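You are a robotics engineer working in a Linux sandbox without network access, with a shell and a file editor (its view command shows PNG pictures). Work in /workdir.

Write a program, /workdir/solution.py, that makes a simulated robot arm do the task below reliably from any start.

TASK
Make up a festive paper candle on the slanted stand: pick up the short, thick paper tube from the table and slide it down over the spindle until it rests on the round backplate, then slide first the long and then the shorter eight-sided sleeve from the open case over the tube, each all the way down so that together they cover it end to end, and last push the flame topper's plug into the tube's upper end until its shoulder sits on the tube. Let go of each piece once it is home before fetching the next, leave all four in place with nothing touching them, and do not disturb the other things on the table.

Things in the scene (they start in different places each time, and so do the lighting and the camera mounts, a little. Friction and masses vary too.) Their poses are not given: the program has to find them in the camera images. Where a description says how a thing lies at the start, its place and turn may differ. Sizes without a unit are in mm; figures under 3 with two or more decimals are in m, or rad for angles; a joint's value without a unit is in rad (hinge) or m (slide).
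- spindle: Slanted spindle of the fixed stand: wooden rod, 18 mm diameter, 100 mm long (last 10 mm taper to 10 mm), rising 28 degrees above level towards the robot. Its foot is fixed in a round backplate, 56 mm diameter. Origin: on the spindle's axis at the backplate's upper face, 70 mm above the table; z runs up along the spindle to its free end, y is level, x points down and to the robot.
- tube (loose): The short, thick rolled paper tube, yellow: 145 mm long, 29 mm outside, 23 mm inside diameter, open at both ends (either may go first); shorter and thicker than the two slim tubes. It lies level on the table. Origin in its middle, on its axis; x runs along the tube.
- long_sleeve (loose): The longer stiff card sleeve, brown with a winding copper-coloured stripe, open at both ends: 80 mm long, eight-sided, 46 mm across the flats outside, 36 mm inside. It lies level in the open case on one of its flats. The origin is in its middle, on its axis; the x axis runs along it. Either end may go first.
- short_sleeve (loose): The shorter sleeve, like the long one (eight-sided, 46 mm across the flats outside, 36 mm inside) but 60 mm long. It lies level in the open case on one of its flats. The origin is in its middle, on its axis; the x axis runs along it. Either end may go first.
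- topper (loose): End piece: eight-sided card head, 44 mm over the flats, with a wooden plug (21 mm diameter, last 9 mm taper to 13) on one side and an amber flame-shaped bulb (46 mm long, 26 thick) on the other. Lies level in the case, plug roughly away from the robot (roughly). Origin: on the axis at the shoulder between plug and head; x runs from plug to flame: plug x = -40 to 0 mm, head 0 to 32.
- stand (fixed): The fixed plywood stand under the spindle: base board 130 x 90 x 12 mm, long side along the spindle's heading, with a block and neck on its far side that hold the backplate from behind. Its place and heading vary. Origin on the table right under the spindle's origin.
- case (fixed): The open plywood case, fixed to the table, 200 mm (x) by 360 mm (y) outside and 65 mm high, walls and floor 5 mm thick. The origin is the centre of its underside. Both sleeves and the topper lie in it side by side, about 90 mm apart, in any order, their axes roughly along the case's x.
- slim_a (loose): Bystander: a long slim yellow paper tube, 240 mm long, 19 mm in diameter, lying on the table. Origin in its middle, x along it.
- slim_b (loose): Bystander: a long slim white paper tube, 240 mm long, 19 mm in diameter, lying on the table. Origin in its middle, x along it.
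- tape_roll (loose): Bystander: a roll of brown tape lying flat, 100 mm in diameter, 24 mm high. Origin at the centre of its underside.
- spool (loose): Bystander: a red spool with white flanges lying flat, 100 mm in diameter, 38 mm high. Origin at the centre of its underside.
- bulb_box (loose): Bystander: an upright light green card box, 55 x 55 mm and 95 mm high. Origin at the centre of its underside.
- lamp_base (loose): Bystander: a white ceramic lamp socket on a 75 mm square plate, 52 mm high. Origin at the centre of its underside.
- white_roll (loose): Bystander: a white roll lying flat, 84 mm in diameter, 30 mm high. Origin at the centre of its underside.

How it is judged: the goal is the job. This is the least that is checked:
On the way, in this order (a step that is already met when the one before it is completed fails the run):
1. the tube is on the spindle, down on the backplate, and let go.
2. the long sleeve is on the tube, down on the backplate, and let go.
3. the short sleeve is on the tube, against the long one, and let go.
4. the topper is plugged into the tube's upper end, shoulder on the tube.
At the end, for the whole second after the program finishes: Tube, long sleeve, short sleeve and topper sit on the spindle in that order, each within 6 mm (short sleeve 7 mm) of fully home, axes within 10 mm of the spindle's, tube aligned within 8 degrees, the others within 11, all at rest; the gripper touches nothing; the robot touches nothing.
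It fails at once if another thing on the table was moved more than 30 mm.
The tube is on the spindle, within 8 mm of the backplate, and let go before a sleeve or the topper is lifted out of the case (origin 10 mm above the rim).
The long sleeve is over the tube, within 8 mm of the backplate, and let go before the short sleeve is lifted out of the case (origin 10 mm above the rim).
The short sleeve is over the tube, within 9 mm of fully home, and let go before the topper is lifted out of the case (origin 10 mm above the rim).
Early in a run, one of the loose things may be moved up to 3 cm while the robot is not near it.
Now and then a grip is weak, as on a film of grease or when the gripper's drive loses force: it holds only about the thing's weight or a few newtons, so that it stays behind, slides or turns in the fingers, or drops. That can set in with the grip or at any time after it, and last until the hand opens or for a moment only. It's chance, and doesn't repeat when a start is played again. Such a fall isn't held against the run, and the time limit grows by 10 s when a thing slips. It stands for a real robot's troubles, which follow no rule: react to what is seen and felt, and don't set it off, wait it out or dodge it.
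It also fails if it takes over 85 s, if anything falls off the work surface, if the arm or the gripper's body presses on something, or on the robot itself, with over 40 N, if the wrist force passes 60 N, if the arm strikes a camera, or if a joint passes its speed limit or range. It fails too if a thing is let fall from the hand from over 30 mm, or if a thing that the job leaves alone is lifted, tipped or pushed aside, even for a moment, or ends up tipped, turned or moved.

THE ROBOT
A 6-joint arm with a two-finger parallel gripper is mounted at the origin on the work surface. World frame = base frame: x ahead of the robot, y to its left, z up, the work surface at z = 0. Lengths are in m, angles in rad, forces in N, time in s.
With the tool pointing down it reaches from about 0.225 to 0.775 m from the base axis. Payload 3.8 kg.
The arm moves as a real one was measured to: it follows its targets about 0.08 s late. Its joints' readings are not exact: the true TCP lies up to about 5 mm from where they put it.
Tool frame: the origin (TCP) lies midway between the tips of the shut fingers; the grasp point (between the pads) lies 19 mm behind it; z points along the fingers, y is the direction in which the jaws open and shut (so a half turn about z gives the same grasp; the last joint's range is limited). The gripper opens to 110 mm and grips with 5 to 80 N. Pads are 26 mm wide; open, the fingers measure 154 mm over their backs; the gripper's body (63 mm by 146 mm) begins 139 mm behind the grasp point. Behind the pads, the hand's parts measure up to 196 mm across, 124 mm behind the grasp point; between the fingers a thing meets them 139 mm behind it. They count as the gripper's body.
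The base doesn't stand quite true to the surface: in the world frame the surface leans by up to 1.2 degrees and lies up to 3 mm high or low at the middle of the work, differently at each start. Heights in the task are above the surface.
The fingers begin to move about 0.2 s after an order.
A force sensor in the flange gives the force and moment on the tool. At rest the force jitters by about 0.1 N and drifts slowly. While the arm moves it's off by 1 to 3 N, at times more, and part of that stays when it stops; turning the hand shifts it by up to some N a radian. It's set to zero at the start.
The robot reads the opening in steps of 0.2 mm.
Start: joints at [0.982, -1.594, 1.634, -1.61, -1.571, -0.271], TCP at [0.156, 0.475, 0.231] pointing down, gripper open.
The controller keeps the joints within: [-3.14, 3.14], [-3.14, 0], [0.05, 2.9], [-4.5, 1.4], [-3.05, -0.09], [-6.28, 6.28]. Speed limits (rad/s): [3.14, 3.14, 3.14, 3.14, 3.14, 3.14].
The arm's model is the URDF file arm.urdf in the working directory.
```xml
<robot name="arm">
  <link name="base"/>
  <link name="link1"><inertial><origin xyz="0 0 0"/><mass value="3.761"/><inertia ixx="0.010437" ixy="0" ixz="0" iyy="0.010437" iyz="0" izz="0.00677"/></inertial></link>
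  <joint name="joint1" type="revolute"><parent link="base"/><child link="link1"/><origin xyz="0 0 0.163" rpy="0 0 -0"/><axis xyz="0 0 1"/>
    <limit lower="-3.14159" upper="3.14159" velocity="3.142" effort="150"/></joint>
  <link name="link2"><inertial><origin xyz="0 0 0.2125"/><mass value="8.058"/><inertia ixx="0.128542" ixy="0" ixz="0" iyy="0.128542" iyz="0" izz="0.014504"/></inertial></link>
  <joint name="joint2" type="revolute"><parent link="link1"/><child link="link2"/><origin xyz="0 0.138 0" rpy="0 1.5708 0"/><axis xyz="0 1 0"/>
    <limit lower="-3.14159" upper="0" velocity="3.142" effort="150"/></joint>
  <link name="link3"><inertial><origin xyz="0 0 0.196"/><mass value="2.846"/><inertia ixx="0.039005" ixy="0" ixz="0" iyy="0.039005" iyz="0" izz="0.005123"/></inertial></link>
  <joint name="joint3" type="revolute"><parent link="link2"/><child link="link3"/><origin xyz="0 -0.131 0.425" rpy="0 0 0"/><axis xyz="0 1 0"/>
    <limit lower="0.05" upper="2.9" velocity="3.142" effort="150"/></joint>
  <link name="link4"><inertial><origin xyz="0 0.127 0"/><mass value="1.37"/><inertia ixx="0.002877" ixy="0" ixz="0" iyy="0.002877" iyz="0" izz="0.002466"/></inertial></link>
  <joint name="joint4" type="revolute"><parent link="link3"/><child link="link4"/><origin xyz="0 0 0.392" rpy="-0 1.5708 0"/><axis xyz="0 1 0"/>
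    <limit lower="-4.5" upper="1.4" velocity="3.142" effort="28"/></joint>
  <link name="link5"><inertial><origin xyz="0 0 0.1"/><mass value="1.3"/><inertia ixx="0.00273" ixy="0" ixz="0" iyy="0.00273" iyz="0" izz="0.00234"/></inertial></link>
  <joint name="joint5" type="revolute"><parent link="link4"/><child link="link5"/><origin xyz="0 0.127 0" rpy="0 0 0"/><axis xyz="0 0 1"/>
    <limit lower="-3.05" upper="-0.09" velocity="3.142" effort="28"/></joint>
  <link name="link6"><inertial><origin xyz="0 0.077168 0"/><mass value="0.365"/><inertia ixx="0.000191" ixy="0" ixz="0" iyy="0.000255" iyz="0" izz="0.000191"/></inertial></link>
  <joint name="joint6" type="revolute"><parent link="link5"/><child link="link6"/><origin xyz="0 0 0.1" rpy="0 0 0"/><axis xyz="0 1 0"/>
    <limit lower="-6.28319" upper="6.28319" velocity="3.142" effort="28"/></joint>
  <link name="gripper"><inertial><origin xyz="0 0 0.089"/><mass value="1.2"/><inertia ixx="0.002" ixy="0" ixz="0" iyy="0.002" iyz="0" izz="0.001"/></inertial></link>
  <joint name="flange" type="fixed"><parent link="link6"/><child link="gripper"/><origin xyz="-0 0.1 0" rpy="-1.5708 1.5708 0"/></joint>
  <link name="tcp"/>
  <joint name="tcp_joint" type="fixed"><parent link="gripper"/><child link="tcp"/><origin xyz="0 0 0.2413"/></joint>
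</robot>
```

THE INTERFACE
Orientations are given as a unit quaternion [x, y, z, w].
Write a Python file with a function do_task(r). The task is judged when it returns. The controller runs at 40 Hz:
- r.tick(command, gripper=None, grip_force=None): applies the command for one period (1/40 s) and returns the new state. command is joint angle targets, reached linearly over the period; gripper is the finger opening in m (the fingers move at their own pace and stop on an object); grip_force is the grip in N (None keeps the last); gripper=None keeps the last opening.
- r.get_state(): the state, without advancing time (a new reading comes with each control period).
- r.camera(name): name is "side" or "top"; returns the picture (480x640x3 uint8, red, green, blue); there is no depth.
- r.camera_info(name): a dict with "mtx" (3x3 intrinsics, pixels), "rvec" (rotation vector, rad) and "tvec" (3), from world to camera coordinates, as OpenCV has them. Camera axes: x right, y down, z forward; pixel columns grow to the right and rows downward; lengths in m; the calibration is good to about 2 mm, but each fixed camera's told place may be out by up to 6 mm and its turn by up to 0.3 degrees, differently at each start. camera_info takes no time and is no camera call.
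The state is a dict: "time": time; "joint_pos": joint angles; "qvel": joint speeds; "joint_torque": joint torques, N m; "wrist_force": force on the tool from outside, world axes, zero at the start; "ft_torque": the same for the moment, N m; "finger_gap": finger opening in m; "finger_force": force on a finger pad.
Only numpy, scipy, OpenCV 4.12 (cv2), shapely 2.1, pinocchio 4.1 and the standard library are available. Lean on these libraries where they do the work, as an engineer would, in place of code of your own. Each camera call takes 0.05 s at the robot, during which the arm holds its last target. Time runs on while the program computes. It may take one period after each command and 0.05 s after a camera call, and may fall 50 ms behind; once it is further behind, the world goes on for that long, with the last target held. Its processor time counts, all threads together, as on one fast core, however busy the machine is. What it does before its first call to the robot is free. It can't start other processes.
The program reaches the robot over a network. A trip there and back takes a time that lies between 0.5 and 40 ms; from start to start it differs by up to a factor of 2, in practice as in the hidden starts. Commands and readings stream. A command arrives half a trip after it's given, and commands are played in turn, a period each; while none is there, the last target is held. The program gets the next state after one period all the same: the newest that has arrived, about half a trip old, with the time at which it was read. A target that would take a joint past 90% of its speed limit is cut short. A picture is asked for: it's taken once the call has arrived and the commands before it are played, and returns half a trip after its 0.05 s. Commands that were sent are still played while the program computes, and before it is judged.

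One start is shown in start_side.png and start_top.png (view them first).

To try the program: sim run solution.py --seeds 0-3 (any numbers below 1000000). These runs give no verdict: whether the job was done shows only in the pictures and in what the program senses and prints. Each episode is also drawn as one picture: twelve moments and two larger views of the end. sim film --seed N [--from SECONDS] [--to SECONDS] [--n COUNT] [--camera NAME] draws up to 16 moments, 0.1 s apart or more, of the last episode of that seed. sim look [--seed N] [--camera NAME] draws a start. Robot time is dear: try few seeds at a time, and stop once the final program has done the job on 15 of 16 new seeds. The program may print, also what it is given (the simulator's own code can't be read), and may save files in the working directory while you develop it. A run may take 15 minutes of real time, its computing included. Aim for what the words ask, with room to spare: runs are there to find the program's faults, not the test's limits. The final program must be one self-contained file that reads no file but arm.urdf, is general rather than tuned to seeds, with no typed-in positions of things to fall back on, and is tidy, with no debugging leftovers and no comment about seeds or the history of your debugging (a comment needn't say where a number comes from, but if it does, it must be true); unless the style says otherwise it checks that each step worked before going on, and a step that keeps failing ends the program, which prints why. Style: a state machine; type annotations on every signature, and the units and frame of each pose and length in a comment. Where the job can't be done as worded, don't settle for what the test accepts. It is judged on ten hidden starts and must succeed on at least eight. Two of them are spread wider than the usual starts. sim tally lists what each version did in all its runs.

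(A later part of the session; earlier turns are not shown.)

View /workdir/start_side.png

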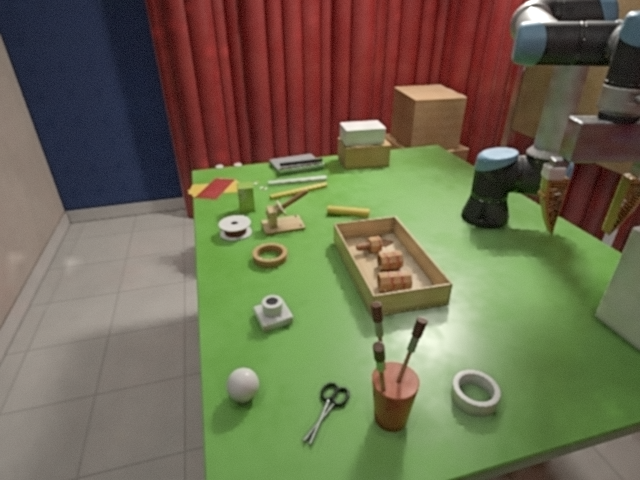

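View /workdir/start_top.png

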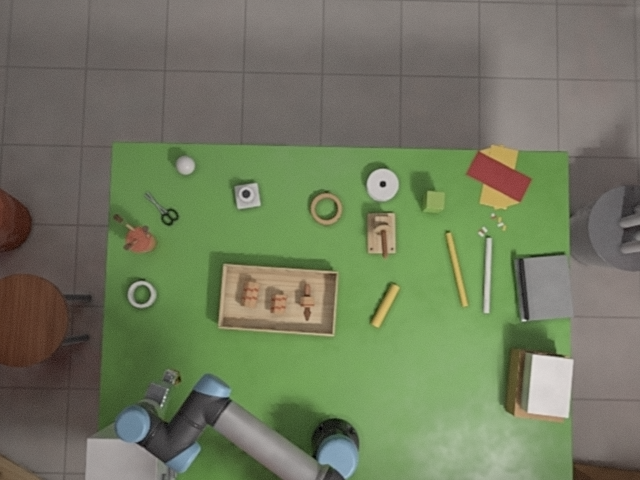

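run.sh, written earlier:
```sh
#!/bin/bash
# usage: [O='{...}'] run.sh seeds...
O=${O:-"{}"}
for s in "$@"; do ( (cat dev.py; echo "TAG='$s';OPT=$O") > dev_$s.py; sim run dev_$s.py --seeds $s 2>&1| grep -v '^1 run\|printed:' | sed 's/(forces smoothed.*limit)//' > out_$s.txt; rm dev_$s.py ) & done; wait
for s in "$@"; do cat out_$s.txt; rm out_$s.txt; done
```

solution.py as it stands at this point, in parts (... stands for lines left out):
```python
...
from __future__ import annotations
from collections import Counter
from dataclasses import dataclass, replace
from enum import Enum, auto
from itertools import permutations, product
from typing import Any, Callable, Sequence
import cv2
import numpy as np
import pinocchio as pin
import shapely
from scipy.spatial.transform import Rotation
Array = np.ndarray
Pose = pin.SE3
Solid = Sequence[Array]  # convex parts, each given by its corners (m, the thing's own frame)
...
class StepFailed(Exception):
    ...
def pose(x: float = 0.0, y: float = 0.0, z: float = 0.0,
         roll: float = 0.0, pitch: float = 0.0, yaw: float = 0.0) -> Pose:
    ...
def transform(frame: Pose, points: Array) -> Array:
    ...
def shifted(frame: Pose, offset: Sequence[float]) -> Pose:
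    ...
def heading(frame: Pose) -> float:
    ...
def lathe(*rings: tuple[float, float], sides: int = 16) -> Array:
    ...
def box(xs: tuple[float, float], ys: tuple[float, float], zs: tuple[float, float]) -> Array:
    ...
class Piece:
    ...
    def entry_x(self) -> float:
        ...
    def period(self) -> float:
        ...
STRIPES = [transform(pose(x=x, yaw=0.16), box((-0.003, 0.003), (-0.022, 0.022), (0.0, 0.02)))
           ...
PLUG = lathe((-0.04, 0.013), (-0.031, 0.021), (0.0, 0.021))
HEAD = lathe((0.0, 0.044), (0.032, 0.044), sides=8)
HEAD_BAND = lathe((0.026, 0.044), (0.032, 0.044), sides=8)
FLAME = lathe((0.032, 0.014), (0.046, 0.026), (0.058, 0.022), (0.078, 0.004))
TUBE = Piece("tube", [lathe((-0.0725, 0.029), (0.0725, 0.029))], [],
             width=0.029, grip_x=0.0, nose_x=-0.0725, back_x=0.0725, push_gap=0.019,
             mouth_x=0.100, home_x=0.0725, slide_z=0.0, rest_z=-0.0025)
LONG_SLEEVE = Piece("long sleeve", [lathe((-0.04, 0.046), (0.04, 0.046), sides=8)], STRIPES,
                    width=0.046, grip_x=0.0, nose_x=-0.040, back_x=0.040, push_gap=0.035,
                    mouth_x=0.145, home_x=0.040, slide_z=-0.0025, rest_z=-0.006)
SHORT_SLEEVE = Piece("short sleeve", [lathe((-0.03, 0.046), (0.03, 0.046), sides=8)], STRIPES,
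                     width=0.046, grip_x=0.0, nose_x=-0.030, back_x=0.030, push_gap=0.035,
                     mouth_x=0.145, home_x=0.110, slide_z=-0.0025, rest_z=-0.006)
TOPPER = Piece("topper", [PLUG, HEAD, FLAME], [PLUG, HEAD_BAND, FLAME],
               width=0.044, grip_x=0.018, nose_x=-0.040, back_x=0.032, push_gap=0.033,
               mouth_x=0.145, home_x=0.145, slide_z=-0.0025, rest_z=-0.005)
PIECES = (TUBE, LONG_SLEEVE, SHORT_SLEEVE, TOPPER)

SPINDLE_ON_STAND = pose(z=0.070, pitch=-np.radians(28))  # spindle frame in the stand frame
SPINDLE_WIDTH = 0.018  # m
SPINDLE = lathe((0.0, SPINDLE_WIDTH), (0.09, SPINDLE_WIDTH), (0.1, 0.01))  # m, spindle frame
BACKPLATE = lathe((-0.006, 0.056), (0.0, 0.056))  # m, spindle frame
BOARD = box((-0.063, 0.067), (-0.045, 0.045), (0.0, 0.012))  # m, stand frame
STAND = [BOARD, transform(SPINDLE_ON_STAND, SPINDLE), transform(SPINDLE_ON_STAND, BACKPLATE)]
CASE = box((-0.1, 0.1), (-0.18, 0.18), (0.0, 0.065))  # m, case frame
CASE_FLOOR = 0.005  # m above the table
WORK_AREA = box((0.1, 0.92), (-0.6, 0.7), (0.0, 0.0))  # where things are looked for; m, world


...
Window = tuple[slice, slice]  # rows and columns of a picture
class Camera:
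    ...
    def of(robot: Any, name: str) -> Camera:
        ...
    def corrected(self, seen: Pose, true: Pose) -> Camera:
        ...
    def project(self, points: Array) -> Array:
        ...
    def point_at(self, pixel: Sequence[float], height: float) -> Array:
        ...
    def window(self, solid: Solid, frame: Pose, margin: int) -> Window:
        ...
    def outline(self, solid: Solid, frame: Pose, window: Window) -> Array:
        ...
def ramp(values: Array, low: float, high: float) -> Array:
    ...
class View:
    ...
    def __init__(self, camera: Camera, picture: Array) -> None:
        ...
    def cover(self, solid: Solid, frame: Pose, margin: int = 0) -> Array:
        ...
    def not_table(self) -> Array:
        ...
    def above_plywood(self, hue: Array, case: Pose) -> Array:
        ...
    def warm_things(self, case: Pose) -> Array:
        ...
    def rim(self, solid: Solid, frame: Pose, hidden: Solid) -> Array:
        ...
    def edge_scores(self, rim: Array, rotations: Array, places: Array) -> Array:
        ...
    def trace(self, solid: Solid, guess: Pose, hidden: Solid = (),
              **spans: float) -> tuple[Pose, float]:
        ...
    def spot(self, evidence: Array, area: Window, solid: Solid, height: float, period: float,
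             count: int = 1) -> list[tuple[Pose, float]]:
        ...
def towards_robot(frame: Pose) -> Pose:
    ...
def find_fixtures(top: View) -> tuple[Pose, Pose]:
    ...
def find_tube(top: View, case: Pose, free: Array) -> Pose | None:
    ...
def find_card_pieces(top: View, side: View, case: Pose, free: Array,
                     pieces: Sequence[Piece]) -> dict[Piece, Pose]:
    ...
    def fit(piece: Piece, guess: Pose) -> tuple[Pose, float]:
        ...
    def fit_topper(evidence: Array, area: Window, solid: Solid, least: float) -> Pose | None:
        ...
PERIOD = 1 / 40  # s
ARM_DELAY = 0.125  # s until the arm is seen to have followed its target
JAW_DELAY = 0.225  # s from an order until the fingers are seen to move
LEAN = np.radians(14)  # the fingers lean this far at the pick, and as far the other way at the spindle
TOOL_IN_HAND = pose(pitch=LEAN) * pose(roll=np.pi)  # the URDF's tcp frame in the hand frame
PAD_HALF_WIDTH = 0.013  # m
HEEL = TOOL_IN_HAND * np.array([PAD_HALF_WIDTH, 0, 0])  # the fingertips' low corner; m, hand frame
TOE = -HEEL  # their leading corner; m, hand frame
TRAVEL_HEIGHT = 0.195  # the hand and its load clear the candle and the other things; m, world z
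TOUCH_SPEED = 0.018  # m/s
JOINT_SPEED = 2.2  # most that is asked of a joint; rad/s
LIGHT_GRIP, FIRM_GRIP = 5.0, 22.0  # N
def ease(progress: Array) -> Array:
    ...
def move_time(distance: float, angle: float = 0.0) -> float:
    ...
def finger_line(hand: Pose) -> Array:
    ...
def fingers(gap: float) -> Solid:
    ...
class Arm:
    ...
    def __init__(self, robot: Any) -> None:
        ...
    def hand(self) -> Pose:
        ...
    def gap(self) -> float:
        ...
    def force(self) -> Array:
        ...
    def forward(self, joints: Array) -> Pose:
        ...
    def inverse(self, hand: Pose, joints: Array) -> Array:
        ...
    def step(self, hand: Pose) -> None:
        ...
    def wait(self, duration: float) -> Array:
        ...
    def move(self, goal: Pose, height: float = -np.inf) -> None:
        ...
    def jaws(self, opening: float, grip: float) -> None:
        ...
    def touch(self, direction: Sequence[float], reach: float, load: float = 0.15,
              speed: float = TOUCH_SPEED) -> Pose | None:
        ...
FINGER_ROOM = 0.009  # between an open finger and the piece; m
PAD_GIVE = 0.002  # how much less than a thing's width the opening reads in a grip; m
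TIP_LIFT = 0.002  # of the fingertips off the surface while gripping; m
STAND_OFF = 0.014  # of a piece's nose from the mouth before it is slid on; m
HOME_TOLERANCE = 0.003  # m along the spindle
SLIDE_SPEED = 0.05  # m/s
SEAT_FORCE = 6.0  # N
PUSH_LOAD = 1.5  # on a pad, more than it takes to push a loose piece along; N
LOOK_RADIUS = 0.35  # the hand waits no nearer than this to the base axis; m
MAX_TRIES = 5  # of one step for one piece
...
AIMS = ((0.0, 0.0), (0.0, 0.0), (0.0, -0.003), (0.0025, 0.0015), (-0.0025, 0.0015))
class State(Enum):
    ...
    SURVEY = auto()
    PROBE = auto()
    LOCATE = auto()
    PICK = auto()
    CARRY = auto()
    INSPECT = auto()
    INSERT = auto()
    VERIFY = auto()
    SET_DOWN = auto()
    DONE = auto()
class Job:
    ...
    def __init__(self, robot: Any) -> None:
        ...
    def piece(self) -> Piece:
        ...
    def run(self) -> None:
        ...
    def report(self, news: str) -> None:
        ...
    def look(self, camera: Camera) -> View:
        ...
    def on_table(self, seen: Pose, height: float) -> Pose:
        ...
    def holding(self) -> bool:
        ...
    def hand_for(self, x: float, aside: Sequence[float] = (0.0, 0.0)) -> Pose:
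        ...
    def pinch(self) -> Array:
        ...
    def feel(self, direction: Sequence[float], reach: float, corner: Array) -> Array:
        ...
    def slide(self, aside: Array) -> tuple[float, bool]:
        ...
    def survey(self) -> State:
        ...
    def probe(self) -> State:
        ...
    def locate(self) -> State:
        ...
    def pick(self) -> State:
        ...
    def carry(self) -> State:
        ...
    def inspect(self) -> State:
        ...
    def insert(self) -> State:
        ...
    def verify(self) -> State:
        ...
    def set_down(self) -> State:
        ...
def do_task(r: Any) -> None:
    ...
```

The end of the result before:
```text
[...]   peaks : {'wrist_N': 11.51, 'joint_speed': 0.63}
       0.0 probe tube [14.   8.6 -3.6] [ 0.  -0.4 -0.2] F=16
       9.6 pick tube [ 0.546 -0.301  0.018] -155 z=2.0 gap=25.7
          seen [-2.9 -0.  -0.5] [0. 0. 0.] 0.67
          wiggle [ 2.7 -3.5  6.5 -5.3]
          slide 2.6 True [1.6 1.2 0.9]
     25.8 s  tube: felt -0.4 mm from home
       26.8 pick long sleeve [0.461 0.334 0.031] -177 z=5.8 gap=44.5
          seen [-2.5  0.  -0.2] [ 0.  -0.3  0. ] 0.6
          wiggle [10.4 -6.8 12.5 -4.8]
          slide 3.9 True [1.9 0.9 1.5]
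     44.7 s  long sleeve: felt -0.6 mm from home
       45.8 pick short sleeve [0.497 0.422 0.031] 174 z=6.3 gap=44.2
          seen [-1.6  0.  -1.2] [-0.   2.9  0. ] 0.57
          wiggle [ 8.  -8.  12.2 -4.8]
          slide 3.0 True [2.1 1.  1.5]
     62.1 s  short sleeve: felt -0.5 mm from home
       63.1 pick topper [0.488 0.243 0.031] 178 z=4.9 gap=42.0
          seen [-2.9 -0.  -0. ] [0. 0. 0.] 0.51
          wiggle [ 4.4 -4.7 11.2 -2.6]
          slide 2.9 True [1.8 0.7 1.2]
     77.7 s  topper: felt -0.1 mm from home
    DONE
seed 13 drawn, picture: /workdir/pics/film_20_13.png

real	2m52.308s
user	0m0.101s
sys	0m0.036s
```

```bash
cd /workdir; sed -i 's/(-0.063, 0.067)/(-0.065, 0.065)/' solution.py; time ./run.sh 3 11 22 27; ./run.sh 7 10 21 25
```

```text
seed 3: ran (57.37 s, 1.29 s of it while the program computed)
  peaks : {'wrist_N': 12.06, 'joint_speed': 0.66}
       0.0 probe tube [-0.5 -6.9 -4.1] [0.  1.4 0.3]
       10.8 pick tube [ 0.676 -0.269  0.011] -143 z=0.5 gap=25.7
          seen [-1.8 -0.   1.5] [0.  1.5 0. ] 0.64
          slide 2.1 True [0.9 1.3 1.3]
     21.2 s  tube: felt -0.6 mm from home
       22.5 pick long sleeve [0.475 0.276 0.024] 180 z=-1.6 gap=44.5
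          seen [-1.8 -0.   1.1] [0.  1.7 0. ] 0.49
          slide 2.5 True [1.6 1.4 1.4]
     33.4 s  long sleeve: felt -0.6 mm from home
       34.8 pick short sleeve [0.479 0.463 0.024] -173 z=-0.0 gap=45.2
          seen [3.2 0.  2.6] [0.  2.7 0. ] 0.47
          slide -1.4 True [1.4 1.7 1.1]
     44.9 s  short sleeve: felt -0.6 mm from home
       46.1 pick topper [0.461 0.367 0.024] 176 z=-1.8 gap=42.2
          seen [-3.1  0.   0.2] [ 0.  -0.3  0. ] 0.42
          slide 2.1 True [1.2 1.1 1.2]
     55.5 s  topper: felt -0.4 mm from home
    DONE
seed 3 drawn, picture: /workdir/pics/film_22_3.png
seed 11: ran (56.82 s, 0.99 s of it while the program computed)
  peaks : {'wrist_N': 14.24, 'joint_speed': 0.67}
       0.0 probe tube [-5.8 -4.7  5.6] [0.  0.7 0.1]
       10.8 pick tube [ 0.62  -0.253  0.017] 175 z=2.6 gap=25.7
          seen [-5.6 -0.   0.9] [0. 0. 0.] 0.51
          slide 1.0 True [1.2 1.6 2. ]
     20.9 s  tube: felt -0.4 mm from home
       22.1 pick long sleeve [0.44 0.34 0.03] -177 z=-3.6 gap=44.2
          seen [-3.3 -0.   0.9] [ 0.  -0.3  0. ] 0.51
          slide 0.8 True [1.8 1.6 1.4]
     33.8 s  long sleeve: felt -0.5 mm from home
       35.2 pick short sleeve [0.428 0.248 0.03 ] -171 z=-3.5 gap=44.2
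          seen [-4.2  0.   0.9] [-0.  -1.7  0. ] 0.49
          slide 0.6 True [1.2 1.1 1.3]
     44.9 s  short sleeve: felt -0.6 mm from home
       46.1 pick topper [0.441 0.16  0.03 ] -176 z=-3.2 gap=42.0
          seen [-5.9 -0.   0.7] [ 0.  -0.3  0. ] 0.44
          slide 0.8 True [1.7 0.8 1.3]
     54.9 s  topper: felt -0.3 mm from home
    DONE
seed 11 drawn, picture: /workdir/pics/film_21_11.png
seed 22: ran (60.06 s, 0.99 s of it while the program computed)
  peaks : {'wrist_N': 11.72, 'joint_speed': 0.64}
       0.0 probe tube [ 0.1 -2.   2.3] [ 0.  -0.3  0.2]
       9.9 pick tube [ 0.513 -0.364  0.017] 172 z=4.9 gap=25.7
          seen [-4.2  0.   5.4] [ 0.  -0.3  0. ] 0.51
          slide 1.7 True [0.9 1.  1. ]
     20.1 s  tube: felt -0.5 mm from home
       21.2 pick long sleeve [0.549 0.311 0.03 ] 175 z=0.7 gap=44.2
       23.9 carry long sleeve WEAK 14.7
          seen [-2.7 -0.   5.2] [-0.  -0.3  0. ] 0.52
          slide -6.1 True [2.4 1.3 1.3]
       25.7 insert long sleeve WEAK 14.7
     37.5 s  long sleeve: felt -1.1 mm from home
       38.6 pick short sleeve [0.531 0.129 0.03 ] -167 z=1.0 gap=44.2
          seen [-3.7  0.   5.9] [0.  2.9 0. ] 0.47
          slide 2.5 True [1.1 1.  1.7]
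     48.0 s  short sleeve: felt -1.1 mm from home
       49.1 pick topper [0.541 0.221 0.03 ] -166 z=0.8 gap=42.0
          seen [-1.3  0.   5.6] [0.  0.3 0. ] 0.52
          slide -1.0 True [1.8 0.8 2.2]
     58.2 s  topper: felt -0.7 mm from home
    DONE
seed 22 drawn, picture: /workdir/pics/film_24_22.png
seed 27: ran (61.51 s, 1.34 s of it while the program computed)
  peaks : {'wrist_N': 14.0, 'joint_speed': 0.59}
       0.0 probe tube [ 6.3 -7.8  2. ] [-0.   1.   0.1]
       10.6 pick tube [ 0.547 -0.324  0.019] 176 z=-0.8 gap=25.7
          seen [-2.9 -0.   0.5] [0.  0.7 0. ] 0.66
          slide 3.2 True [1.  1.1 1.1]
     21.3 s  tube: felt -0.6 mm from home
       22.4 pick long sleeve [0.488 0.417 0.033] -176 z=7.6 gap=44.5
          seen [-3.8  0.   0.4] [0. 1. 0.] 0.61
          slide 4.1 True [1.  1.2 1.7]
     38.5 s  long sleeve: felt -0.7 mm from home
       39.8 pick short sleeve [0.492 0.329 0.033] -174 z=6.2 gap=44.2
          seen [-2.5  0.   1.3] [0. 0. 0.] 0.61
          slide 2.0 True [1.7 0.8 1.7]
     49.5 s  short sleeve: felt -0.7 mm from home
       50.6 pick topper [0.485 0.236 0.033] -173 z=4.4 gap=42.0
          seen [-2.7  0.   0.2] [0.  0.3 0. ] 0.37
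          seen [-2.7  0.   0.2] [0.  0.3 0. ] 0.37
          slide 2.9 True [1.5 0.9 1.2]
     59.6 s  topper: felt -0.2 mm from home
    DONE
seed 27 drawn, picture: /workdir/pics/film_23_27.png
seed 7: ran (58.12 s, 1.48 s of it while the program computed)
  peaks : {'wrist_N': 11.87, 'joint_speed': 0.66}
       0.0 probe tube [ 6.2 -0.2 -2.1] [-0.   0.5  0. ]
       10.1 pick tube [ 0.529 -0.356  0.016] 150 z=-3.4 gap=25.7
          seen [ 0.5 -0.   2.5] [0. 0. 0.] 0.63
          slide 0.8 True [1.4 1.3 0.9]
     20.6 s  tube: felt -0.5 mm from home
       21.8 pick long sleeve [0.531 0.301 0.029] -170 z=6.9 gap=44.2
          seen [1.5 0.  2.9] [0.  0.3 0. ] 0.54
          slide 0.2 True [1.  1.3 1.1]
     33.1 s  long sleeve: felt -0.6 mm from home
       34.5 pick short sleeve [0.495 0.483 0.029] -162 z=10.0 gap=44.2
          seen [-2.9 -0.   2.7] [0.  0.7 0. ] 0.53
          slide 5.4 True [1.6 1.3 0.9]
     46.1 s  short sleeve: felt -0.6 mm from home
       47.4 pick topper [0.486 0.383 0.029] -154 z=7.3 gap=42.2
          seen [-0.5 -0.   2.2] [0.  0.3 0. ] 0.44
          slide 3.3 True [1.5 1.3 1.9]
     56.2 s  topper: felt -0.1 mm from home
    DONE
seed 7 drawn, picture: /workdir/pics/film_25_7.png
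seed 10: ran (67.11 s, 1.38 s of it while the program computed)
  peaks : {'wrist_N': 15.49, 'joint_speed': 0.67}
       0.0 probe tube [-1.2  5.3  4.1] [-0.  -0.6  0. ]
       10.3 pick tube [ 0.666 -0.205  0.018] -172 z=2.1 gap=25.7
          seen [-0.5  0.   2. ] [0. 0. 0.] 0.61
          slide 0.6 True [1.3 1.3 0.9]
     20.8 s  tube: felt -0.3 mm from home
       21.9 pick long sleeve [0.598 0.19  0.031] 179 z=5.6 gap=44.2
          seen [ 2. -0.  2.] [ 0.  -1.5  0. ] 0.51
          slide 0.0 True [1.8 1.  1.3]
     33.2 s  long sleeve: felt -0.3 mm from home
       34.5 pick short sleeve [0.607 0.371 0.031] -169 z=7.3 gap=44.2
       37.2 carry short sleeve WEAK 9.1
          seen [-0.1 -0.  -0.8] [ 0.  -3.9  0. ] 0.54
          slide 63.5 True [0.9 0.8 1. ]
     40.2 s  short sleeve: stopped 64 mm short of home
       40.5 set_down short sleeve 
       44.7 pick short sleeve [0.608 0.368 0.031] -170 z=6.9 gap=44.2
          seen [ 0.3 -0.   3.6] [ 0.  -2.9  0. ] 0.56
          slide -0.2 True [1.  1.2 1.4]
     54.8 s  short sleeve: felt -0.8 mm from home
       55.9 pick topper [0.603 0.28  0.031] -171 z=6.0 gap=42.2
          seen [ 4.1 -0.   2.2] [0. 0. 0.] 0.5
          slide -2.0 True [1.  0.8 1.1]
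     65.2 s  topper: felt -0.7 mm from home
    DONE
seed 10 drawn, picture: /workdir/pics/film_27_10.png
seed 21: ran (59.02 s, 0.82 s of it while the program computed)
  peaks : {'wrist_N': 12.58, 'joint_speed': 0.61}
       0.0 probe tube [7.3 9.5 2.6] [ 0.  -0.4 -0.2]
       9.6 pick tube [ 0.537 -0.204  0.02 ] 177 z=8.3 gap=25.7
          seen [-7.9 -0.   5.9] [ 0.  -0.7  0. ] 0.6
          slide 0.8 True [1.9 0.9 1.6]
     19.8 s  tube: felt -0.5 mm from home
       20.7 pick long sleeve [0.628 0.347 0.034] -178 z=2.5 gap=44.2
          seen [-3.9 -0.   5.9] [ 0.  -2.5  0. ] 0.56
          slide -4.1 True [1.5 1.  1.6]
     36.8 s  long sleeve: felt -0.6 mm from home
       37.9 pick short sleeve [0.622 0.255 0.034] -177 z=3.1 gap=44.3
          seen [-7.9 -0.   5.9] [ 0.  -1.3  0. ] 0.52
          slide 2.1 True [1.3 0.8 1.5]
     47.3 s  short sleeve: felt -0.6 mm from home
       48.3 pick topper [0.619 0.167 0.034] 173 z=3.9 gap=42.2
          seen [-6.6 -0.   5.9] [ 0.  -2.2  0. ] 0.49
          slide -1.0 True [1.4 0.8 1.7]
     57.2 s  topper: felt -0.2 mm from home
    DONE
seed 21 drawn, picture: /workdir/pics/film_28_21.png
seed 25: ran (56.38 s, 0.69 s of it while the program computed)
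  peaks : {'wrist_N': 10.73, 'joint_speed': 0.6}
       0.0 probe tube [-4.3 -2.5  6.1] [ 0.  -0.5  0.1]
       10.9 pick tube [ 0.46  -0.376  0.018] 173 z=8.2 gap=25.7
          seen [-0.2  0.  -0.5] [0.  0.3 0. ] 0.63
          slide -0.3 True [1.3 0.9 1.3]
     21.1 s  tube: felt -0.5 mm from home
       22.3 pick long sleeve [0.459 0.225 0.031] -168 z=4.3 gap=44.7
          seen [ 0.7  0.  -0. ] [ 0. -1.  0.] 0.59
          slide 0.4 True [1.  1.2 0.9]
     33.2 s  long sleeve: felt -0.5 mm from home
       34.6 pick short sleeve [0.474 0.41  0.031] -172 z=3.6 gap=44.2
          seen [-0.2  0.   0.7] [ 0. -1.  0.] 0.58
          slide -0.2 True [1.  1.4 1.6]
     44.3 s  short sleeve: felt -0.6 mm from home
       45.5 pick topper [0.457 0.318 0.031] -177 z=4.0 gap=42.2
          seen [-0.9 -0.   0.5] [-0.   0.3  0. ] 0.45
          slide 1.1 True [1.7 0.8 1.2]
     54.5 s  topper: felt -0.2 mm from home
    DONE
seed 25 drawn, picture: /workdir/pics/film_26_25.png

real	2m1.390s
user	0m0.208s
sys	0m0.062s
```

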